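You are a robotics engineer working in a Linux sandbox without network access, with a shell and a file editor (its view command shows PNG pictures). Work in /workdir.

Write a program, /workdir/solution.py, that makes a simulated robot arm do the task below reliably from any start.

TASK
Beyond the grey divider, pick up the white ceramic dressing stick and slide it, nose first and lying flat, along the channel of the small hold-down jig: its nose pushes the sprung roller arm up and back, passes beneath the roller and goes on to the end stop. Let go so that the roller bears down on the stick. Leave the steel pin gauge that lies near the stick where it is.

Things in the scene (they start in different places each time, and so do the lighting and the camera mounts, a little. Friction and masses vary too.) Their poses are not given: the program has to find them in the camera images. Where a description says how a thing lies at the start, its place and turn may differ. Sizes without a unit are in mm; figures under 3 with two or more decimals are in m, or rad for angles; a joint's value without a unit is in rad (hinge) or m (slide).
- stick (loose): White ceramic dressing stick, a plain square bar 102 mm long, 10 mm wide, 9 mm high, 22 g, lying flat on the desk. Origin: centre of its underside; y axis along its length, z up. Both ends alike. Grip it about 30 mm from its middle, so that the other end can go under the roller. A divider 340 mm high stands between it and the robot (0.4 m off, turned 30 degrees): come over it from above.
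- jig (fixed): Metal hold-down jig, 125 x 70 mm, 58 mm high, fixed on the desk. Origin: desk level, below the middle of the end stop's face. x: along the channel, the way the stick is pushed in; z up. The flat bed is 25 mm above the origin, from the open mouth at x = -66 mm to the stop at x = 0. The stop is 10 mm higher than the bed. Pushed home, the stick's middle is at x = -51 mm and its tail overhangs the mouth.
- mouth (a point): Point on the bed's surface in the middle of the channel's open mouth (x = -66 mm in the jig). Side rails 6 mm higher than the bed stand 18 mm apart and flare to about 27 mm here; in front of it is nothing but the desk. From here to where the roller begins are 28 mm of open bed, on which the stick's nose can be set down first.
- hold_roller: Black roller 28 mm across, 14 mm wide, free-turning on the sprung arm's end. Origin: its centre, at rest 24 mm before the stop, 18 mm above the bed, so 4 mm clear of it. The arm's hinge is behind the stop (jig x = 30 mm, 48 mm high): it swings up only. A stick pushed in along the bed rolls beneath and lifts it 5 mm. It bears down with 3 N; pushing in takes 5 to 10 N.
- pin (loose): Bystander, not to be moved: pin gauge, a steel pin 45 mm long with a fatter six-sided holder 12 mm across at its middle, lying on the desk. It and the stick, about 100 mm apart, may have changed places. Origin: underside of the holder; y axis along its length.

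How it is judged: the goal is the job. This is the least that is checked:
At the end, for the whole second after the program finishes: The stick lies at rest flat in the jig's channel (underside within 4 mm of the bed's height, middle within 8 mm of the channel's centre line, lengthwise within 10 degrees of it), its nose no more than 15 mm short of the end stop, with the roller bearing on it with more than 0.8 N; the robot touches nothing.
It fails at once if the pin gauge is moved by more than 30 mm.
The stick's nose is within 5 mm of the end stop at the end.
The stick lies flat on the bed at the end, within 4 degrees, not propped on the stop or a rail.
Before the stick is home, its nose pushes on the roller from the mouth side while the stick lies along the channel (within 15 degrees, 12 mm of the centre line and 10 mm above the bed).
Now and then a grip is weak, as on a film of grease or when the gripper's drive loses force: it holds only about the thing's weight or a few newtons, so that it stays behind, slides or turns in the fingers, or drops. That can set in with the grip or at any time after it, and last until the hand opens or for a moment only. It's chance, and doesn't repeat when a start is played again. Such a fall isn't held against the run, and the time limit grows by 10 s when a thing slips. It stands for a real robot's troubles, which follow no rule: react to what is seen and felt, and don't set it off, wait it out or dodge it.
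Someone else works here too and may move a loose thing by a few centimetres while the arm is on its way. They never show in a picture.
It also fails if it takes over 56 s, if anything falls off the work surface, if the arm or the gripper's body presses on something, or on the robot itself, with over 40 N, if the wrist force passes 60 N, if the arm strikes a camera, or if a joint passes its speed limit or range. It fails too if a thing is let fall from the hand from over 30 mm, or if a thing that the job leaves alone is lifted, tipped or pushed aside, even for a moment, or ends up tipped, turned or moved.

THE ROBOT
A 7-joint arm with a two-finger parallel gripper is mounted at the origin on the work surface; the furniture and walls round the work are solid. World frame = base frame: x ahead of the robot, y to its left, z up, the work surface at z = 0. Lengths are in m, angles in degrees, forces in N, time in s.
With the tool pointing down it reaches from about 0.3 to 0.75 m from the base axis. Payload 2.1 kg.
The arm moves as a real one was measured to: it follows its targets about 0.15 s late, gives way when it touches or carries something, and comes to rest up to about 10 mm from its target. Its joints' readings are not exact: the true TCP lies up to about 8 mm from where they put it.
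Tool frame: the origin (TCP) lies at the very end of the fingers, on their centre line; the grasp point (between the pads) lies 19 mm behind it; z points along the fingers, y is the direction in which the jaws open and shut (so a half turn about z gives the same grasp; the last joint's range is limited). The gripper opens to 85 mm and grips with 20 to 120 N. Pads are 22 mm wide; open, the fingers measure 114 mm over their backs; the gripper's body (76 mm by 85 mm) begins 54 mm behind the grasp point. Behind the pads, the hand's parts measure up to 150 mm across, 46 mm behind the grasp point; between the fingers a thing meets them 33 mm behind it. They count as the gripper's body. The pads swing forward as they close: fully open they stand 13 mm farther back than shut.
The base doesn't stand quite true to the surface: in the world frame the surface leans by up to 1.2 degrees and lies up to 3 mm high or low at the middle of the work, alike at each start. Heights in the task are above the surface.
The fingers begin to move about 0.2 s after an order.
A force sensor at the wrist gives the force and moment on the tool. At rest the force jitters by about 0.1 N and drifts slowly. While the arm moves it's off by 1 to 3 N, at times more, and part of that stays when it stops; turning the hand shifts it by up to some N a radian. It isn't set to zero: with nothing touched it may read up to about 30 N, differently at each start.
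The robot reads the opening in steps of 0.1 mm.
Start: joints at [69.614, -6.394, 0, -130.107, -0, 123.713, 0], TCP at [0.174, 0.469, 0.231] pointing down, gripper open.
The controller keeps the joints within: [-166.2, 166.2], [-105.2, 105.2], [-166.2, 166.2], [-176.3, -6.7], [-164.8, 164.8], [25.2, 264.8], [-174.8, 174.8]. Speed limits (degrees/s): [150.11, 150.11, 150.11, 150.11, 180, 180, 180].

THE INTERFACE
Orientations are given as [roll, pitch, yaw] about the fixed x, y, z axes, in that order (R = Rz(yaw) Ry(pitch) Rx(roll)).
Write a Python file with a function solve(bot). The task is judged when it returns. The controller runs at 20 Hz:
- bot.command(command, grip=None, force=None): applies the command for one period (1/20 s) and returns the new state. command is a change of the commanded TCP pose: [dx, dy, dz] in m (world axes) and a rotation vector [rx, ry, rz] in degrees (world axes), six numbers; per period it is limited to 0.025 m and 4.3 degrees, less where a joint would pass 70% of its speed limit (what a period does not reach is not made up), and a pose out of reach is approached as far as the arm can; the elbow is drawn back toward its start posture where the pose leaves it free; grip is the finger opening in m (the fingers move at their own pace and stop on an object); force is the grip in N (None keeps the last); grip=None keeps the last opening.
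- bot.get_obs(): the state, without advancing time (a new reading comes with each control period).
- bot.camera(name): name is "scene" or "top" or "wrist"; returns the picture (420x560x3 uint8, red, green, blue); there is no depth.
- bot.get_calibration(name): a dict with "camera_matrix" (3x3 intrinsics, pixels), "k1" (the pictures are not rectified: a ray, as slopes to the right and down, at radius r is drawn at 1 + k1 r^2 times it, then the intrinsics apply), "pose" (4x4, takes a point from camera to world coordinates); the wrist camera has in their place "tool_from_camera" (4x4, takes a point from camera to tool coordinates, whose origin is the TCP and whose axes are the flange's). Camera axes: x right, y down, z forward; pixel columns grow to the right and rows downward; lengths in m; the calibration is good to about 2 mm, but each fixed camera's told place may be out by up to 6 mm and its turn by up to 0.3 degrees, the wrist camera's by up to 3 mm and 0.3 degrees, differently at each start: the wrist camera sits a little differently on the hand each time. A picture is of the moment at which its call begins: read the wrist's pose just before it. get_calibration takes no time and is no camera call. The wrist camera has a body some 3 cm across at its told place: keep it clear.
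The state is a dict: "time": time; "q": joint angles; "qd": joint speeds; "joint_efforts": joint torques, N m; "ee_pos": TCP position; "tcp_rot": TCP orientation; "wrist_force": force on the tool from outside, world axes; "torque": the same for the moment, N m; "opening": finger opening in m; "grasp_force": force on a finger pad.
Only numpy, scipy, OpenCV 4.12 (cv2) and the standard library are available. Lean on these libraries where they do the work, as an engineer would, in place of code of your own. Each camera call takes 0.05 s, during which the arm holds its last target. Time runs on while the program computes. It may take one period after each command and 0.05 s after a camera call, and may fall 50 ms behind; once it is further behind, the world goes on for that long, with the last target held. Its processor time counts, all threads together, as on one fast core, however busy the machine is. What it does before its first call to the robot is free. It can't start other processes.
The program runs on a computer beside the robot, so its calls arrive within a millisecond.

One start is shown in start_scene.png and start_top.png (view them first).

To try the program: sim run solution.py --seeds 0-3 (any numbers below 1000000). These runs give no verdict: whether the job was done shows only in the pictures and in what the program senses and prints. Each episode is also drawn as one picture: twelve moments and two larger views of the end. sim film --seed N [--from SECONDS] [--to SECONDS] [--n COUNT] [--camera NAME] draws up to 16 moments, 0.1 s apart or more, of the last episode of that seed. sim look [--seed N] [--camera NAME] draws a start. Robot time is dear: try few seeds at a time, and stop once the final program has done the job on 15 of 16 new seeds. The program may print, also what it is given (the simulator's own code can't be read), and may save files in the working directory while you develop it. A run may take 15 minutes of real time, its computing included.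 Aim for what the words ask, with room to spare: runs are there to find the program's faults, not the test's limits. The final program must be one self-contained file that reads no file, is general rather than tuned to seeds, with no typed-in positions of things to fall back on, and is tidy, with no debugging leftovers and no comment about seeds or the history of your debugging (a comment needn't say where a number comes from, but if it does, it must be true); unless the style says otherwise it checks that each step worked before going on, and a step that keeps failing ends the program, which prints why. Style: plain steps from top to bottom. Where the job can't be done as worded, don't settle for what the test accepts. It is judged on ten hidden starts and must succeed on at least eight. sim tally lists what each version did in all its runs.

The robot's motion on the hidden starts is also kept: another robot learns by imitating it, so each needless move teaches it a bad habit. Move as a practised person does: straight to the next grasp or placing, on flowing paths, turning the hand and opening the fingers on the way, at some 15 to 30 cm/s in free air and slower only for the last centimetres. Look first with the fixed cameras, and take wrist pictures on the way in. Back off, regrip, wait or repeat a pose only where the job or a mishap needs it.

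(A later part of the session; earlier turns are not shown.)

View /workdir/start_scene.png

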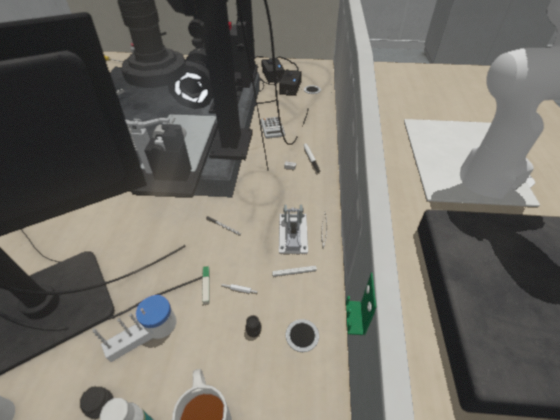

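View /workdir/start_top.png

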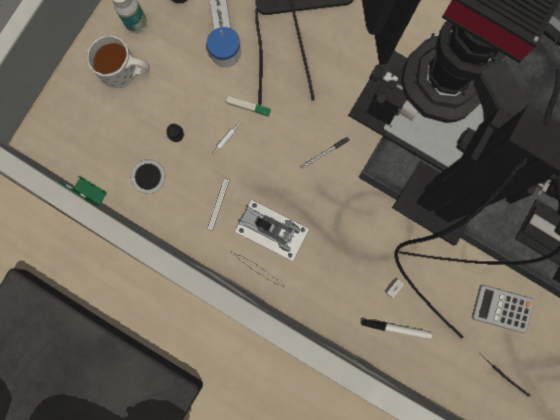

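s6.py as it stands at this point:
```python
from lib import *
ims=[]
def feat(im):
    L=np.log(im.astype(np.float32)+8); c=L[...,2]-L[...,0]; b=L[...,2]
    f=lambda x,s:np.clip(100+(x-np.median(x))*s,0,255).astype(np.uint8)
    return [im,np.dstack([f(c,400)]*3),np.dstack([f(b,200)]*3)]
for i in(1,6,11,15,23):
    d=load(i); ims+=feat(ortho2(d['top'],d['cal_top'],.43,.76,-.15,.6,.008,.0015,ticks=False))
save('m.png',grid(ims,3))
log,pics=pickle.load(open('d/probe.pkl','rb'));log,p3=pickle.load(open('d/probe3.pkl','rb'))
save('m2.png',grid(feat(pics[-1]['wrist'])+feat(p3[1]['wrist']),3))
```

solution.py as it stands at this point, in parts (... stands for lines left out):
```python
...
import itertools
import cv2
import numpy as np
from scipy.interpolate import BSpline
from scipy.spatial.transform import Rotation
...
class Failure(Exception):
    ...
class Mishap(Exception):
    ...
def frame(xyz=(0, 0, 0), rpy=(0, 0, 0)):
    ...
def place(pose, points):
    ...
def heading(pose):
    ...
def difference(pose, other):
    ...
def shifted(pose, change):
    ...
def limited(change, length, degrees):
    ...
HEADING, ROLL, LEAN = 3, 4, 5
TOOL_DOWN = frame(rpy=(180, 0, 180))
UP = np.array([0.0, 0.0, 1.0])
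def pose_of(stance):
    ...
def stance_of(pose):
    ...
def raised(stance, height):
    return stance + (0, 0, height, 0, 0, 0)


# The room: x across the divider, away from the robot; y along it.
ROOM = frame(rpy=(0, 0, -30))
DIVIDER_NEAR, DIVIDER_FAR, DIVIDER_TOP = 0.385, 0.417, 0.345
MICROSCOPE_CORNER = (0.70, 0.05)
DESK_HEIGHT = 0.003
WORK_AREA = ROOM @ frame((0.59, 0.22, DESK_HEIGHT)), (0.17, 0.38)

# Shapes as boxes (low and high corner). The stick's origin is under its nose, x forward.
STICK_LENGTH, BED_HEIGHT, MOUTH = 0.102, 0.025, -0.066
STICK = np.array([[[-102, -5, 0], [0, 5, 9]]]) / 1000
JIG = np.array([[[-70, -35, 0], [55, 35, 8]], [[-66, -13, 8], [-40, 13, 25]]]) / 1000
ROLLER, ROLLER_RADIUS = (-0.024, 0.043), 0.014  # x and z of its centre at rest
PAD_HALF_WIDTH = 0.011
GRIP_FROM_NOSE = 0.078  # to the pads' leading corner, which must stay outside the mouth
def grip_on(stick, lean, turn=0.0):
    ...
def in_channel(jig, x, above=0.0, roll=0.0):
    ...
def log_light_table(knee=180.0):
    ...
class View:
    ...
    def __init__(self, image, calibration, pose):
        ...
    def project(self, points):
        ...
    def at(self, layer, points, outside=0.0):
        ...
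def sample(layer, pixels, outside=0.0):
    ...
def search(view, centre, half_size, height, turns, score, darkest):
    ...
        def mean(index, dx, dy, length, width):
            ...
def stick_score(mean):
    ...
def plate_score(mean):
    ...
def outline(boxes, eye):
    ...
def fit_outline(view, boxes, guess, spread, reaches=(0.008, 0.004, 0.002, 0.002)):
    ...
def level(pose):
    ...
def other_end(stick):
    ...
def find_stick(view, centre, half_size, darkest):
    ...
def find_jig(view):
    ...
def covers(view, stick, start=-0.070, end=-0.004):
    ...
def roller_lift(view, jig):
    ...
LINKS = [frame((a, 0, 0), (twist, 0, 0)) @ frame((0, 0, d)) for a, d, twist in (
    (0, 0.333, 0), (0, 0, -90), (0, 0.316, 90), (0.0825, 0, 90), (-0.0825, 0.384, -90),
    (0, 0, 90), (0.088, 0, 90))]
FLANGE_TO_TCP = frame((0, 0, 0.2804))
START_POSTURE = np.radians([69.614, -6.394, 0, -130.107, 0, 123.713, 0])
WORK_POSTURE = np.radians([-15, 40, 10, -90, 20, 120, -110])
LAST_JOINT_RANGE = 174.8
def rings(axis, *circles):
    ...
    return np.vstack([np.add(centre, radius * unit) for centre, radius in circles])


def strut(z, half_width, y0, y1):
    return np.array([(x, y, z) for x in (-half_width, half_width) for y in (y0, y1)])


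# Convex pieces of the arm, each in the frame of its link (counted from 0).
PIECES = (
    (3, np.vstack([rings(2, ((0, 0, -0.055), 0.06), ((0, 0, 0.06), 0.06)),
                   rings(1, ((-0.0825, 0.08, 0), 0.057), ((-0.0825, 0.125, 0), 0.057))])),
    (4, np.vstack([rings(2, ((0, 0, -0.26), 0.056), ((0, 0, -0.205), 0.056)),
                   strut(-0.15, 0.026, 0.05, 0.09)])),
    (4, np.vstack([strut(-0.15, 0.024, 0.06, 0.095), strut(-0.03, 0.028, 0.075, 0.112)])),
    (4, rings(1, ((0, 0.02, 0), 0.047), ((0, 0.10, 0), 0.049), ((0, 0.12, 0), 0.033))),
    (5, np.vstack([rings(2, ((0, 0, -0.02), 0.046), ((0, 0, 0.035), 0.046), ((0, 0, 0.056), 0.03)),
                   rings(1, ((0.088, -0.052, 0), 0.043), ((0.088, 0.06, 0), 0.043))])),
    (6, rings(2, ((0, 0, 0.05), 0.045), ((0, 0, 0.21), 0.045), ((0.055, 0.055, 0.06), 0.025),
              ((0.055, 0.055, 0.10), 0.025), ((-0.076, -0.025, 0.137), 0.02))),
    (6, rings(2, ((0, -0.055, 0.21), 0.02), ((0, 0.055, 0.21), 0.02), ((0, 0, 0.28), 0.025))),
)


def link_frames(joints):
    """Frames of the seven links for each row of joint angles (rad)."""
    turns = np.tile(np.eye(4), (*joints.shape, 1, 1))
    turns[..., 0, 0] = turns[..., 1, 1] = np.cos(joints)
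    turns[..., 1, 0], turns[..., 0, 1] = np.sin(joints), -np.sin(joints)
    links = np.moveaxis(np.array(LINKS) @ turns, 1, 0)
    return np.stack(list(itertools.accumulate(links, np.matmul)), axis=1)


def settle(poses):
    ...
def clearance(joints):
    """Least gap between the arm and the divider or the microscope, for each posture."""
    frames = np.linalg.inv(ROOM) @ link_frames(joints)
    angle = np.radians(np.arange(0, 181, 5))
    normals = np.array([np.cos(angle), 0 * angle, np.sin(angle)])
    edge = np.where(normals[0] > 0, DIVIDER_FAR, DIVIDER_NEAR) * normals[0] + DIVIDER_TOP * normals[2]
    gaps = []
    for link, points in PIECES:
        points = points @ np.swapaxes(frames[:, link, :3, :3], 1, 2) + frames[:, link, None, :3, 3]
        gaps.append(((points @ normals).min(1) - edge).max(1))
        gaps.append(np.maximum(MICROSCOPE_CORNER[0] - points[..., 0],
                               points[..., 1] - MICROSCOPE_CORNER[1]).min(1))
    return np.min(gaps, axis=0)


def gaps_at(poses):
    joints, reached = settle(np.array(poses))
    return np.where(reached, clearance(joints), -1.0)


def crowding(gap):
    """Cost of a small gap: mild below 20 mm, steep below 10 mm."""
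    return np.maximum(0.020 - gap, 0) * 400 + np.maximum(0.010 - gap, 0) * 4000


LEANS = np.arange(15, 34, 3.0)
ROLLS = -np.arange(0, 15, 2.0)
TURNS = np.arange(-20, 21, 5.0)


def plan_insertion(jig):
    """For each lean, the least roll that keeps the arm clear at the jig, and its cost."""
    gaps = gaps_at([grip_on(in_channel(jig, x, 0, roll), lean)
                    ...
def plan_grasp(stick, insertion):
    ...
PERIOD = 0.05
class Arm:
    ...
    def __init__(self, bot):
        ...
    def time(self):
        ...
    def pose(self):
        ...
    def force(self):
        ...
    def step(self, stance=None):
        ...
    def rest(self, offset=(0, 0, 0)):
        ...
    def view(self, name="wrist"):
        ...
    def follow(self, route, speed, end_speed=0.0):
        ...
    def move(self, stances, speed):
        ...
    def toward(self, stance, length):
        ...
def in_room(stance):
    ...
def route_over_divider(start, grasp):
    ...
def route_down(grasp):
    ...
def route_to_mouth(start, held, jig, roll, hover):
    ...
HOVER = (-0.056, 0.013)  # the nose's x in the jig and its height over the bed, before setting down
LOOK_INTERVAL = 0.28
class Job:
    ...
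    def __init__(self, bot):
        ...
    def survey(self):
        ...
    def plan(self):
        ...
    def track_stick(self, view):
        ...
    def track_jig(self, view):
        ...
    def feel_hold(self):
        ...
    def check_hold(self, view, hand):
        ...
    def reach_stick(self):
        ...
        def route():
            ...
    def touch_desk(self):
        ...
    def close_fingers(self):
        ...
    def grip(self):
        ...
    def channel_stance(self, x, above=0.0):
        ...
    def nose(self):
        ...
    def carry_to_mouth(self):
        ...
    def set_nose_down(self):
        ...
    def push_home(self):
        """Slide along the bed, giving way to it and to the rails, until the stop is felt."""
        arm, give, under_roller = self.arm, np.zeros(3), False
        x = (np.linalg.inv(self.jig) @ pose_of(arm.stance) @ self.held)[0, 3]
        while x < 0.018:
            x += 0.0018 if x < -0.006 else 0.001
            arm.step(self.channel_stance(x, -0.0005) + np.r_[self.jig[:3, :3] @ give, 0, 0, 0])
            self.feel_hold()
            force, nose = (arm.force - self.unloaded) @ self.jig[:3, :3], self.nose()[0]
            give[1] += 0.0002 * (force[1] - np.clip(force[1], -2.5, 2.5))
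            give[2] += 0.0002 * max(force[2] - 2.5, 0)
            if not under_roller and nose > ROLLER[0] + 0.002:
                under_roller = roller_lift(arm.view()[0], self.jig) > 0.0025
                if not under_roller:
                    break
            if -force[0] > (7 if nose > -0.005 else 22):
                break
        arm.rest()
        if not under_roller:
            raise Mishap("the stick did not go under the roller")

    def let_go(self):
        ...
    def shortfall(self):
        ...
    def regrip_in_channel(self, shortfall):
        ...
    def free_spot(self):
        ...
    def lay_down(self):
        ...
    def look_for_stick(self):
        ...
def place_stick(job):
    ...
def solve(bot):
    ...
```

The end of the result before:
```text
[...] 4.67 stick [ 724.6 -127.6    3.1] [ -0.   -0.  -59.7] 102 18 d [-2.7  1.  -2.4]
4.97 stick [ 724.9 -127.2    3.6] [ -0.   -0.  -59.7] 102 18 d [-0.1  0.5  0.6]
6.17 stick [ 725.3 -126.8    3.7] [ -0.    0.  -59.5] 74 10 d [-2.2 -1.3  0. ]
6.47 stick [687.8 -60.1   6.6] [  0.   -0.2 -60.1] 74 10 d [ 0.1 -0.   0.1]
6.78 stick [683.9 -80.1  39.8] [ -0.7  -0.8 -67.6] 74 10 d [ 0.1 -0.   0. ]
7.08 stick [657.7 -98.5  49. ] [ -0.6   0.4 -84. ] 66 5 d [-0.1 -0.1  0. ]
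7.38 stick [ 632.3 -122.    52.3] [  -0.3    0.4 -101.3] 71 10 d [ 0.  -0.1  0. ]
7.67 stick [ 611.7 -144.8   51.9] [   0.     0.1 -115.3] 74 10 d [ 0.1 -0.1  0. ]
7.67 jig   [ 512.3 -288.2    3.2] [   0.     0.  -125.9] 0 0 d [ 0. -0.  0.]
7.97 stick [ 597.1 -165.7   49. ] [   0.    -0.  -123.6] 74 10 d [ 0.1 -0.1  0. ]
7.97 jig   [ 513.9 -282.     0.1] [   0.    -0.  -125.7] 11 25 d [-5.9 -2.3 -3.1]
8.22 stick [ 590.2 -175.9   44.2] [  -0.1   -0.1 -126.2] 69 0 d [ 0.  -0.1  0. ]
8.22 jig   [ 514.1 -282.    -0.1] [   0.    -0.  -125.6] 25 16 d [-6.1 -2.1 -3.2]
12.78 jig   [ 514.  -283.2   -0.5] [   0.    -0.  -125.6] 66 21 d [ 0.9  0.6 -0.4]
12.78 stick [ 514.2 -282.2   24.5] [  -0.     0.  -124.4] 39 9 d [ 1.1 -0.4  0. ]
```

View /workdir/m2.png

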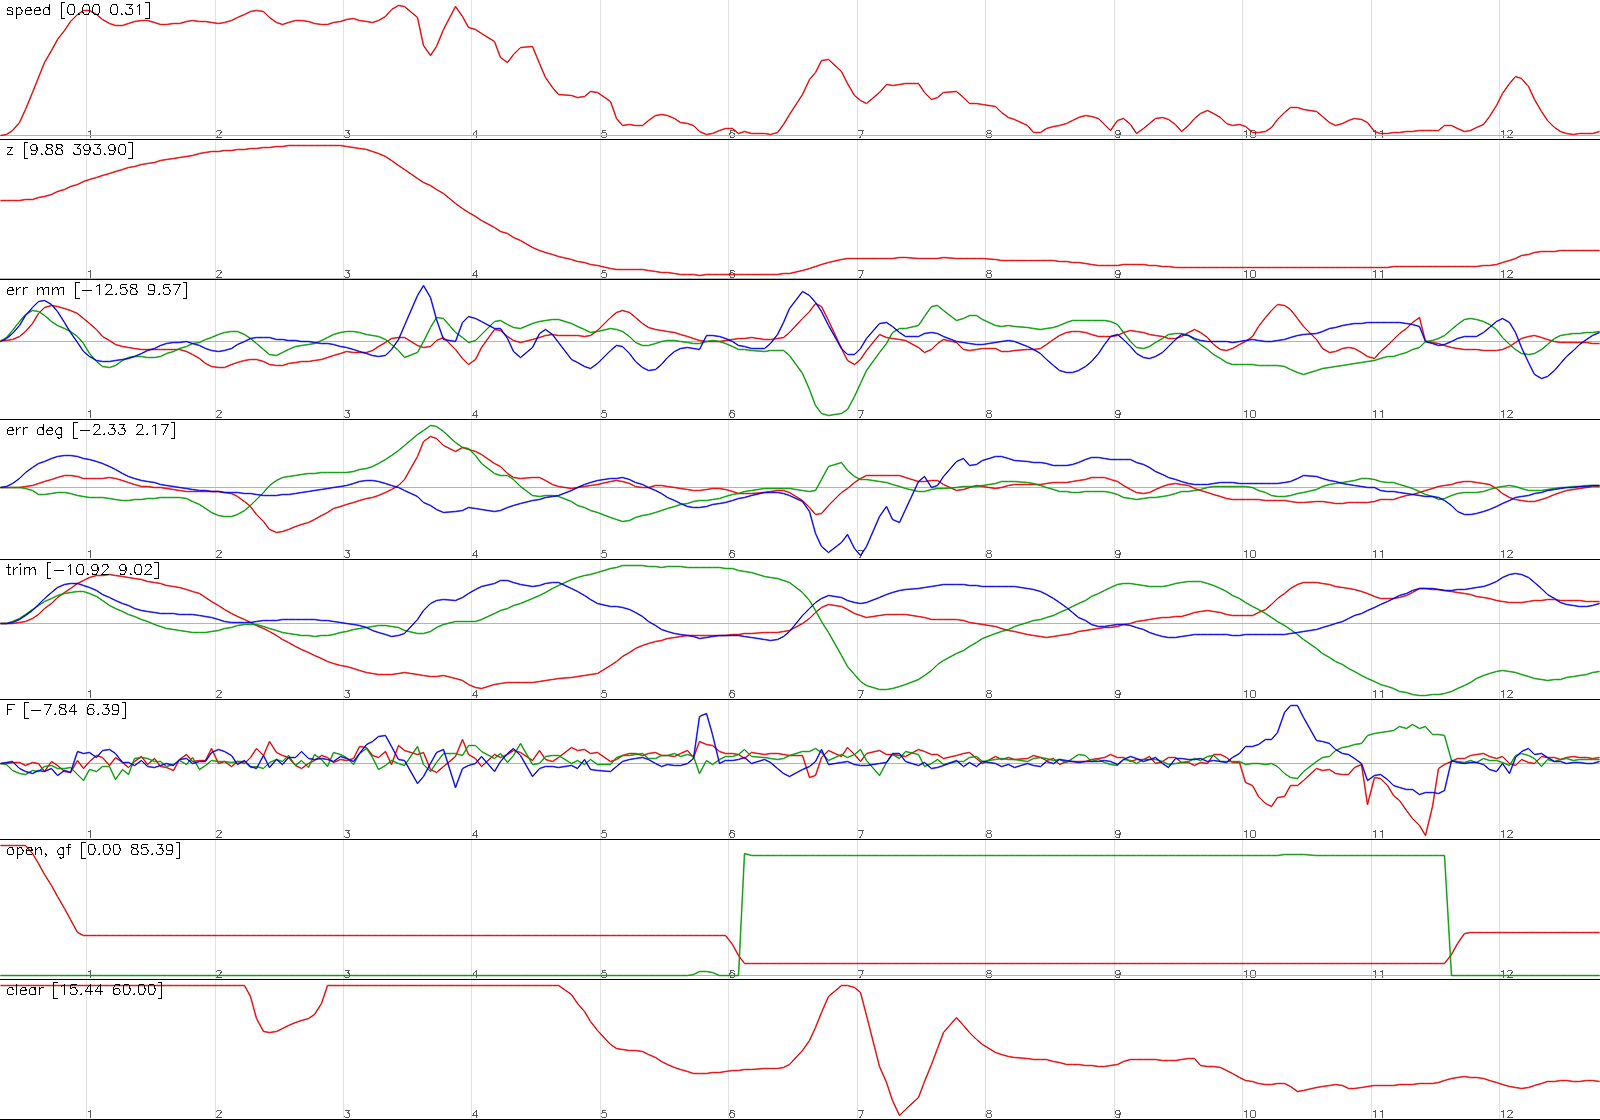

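```bash
cd /workdir; python3 - <<'E'
s=open('solution.py').read()
def rep(a,b):
    global s
    assert s.count(a)==1,(s.count(a),a); s=s.replace(a,b)
def between(a,b,new):
    global s
    i=s.index(a); j=s.index(b,i) if b else len(s); s=s[:i]+new+s[j:]
rep("MICROSCOPE_CORNER = (0.70, 0.05)\n","""MICROSCOPE = np.array([[(0.707, -0.5, 0), (1.1, 0.14, 0.088)],      # base
                       [(0.68, -0.07, 0.085), (0.8, 0.06, 0.106)],  # foot of the column
                       [(0.705, -0.04, 0.1), (0.8, 0.04, 0.7)],     # column
                       [(0.775, -0.2, 0.08), (1.1, 0.21, 0.2)]])    # stage
""")
between("    (6, rings(2, ((0, 0, 0.05)","def link_frames",''')
# The hand as balls (x, y, z, radius) in the last link's frame: body, guiding handle,
# camera, and the fingers' links when nearly shut.
BALLS = np.array(
    [(0, 0, z, 0.045) for z in (0.0, 0.04, 0.08, 0.11)] + [(0, 0, z, 0.04) for z in (0.14, 0.16, 0.18)]
    + [(0.05, 0.05, 0.085, 0.027), (-0.076, -0.025, 0.137, 0.02)]
    + [(0, side * y, z, 0.012) for side in (-1, 1) for y, z in (
        (0.044, 0.180), (0.055, 0.190), (0.048, 0.204), (0.041, 0.217), (0.033, 0.230), (0.012, 0.268))])


''')
between("    gaps = []\n    for link, points in PIECES","def gaps_at",'''    divider = [(DIVIDER_NEAR, -2, 0), (DIVIDER_FAR, 2, DIVIDER_TOP)]

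    def placed(link, points):
        return points @ np.swapaxes(frames[:, link, :3, :3], 1, 2) + frames[:, link, None, :3, 3]

    gaps = [((placed(link, points) @ normals).min(1) - edge).max(1) for link, points in PIECES]
    centres = placed(6, BALLS[:, :3])
    for low, high in [divider, *MICROSCOPE]:
        gaps.append((np.linalg.norm(centres - np.clip(centres, low, high), axis=2) - BALLS[:, 3]).min(1))
    return np.min(gaps, axis=0)


''')
rep("# Convex pieces of the arm, each","# Convex pieces of the elbow, forearm and wrist, each")
rep("ROLLS = -np.arange(0, 15, 2.0)","ROLLS = np.arange(-14, 15, 2.0)")
rep("""            give[1] += 0.0002 * (force[1] - np.clip(force[1], -2.5, 2.5))
            give[2] += 0.0002 * max(force[2] - 2.5, 0)
""","""            give[1:] += 0.0002 * (force[1:] - np.clip(force[1:], (-2.5, -1), (2.5, 2.5)))
""")
open('solution.py','w').write(s)
w=open('wrap.txt').read()
w=w.replace("""            b.ev.append((n,bot.get_obs()['time']));return""","""            b.ev.append((n,bot.get_obs()['time']))
            if n in('lay_down','look_for_stick','regrip_in_channel'): dump()
            return""")
w=w.replace("    def w(n,m):","""    nm='d/run_%d.pkl'%(int(_tm.time()*1000)%10**8);print(nm)
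    def dump(): _pk.dump(dict(log=b.log,pics=b.pics,fits=b.fits,ev=b.ev,jig=_J[0].jig),open(nm,'wb'))
    def w(n,m):""")
w=w[:w.index("        nm='d/run_%d.pkl'%(int(_tm.time()*1000)%10**8);print(nm)\n        _pk")]+"        print('jig',in_room(j.jig[:3,3]),'%.0f'%heading(j.jig));dump()\n"
open('wrap.txt','w').write(w)
E
OMP_NUM_THREADS=1 python3 off.py
python3 - <<'E'
import pickle,lib
from solution import *
log,pics=pickle.load(open('d/probe3.pkl','rb'));ims=[]
for p,n in((pics[0],'wrist'),(pics[1],'wrist'),(pics[-1],'scene'),(pics[2],'scene')):
    hand=frame(p['obs']['ee_pos'],p['obs']['tcp_rot']);c=p['cal_'+n];v=View(p[n],c,hand@c['tool_from_camera'] if n=='wrist' else c['pose'])
    im=cv2.resize((255*(p[n]/255)**.5).astype(np.uint8),None,fx=3,fy=3,interpolation=cv2.INTER_CUBIC)
    for lo,hi in MICROSCOPE:
        hi=np.minimum(hi,(.85,1,.2));lo=np.maximum(lo,(0,-.08,0))
        for i in range(3):
            for a in(lo,hi):
                for b in(lo,hi):
                    P=np.zeros((40,3));P[:,i]=np.linspace(lo[i],hi[i],40);P[:,(i+1)%3]=a[(i+1)%3];P[:,(i+2)%3]=b[(i+2)%3]
                    for u in v.project(place(ROOM,P)): cv2.circle(im,tuple(np.int32(u*3+1)),1,(255,0,0),-1)
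    if n=='scene':
        F=link_frames(np.radians(p['obs']['q'])[None])[0,6]
        for b in BALLS:
            P=place(F,b[:3]);u=v.project(P[None])[0];r=b[3]*345*3/((P-v.pose[:3,3])@v.pose[:3,2]);cv2.circle(im,tuple(np.int32(u*3+1)),int(r),(0,255,0),1)
    ims.append(im[:900,:800] if n=='wrist' else cv2.resize(im[200:800,500:1034],(800,900)))
lib.save('m.png',lib.grid(ims,2))
E
```

View /workdir/m.png

```text
Traceback (most recent call last):
  File "/workdir/off.py", line 21, in <module>
    b=Fake(lib.load(i));j=Job(b);t=time.process_time();j.survey();t=time.process_time()-t;a=j.arm;g=j.grasp_stance();out=''
                                                                                                    ^^^^^^^^^^^^^^
AttributeError: 'Job' object has no attribute 'grasp_stance'
```

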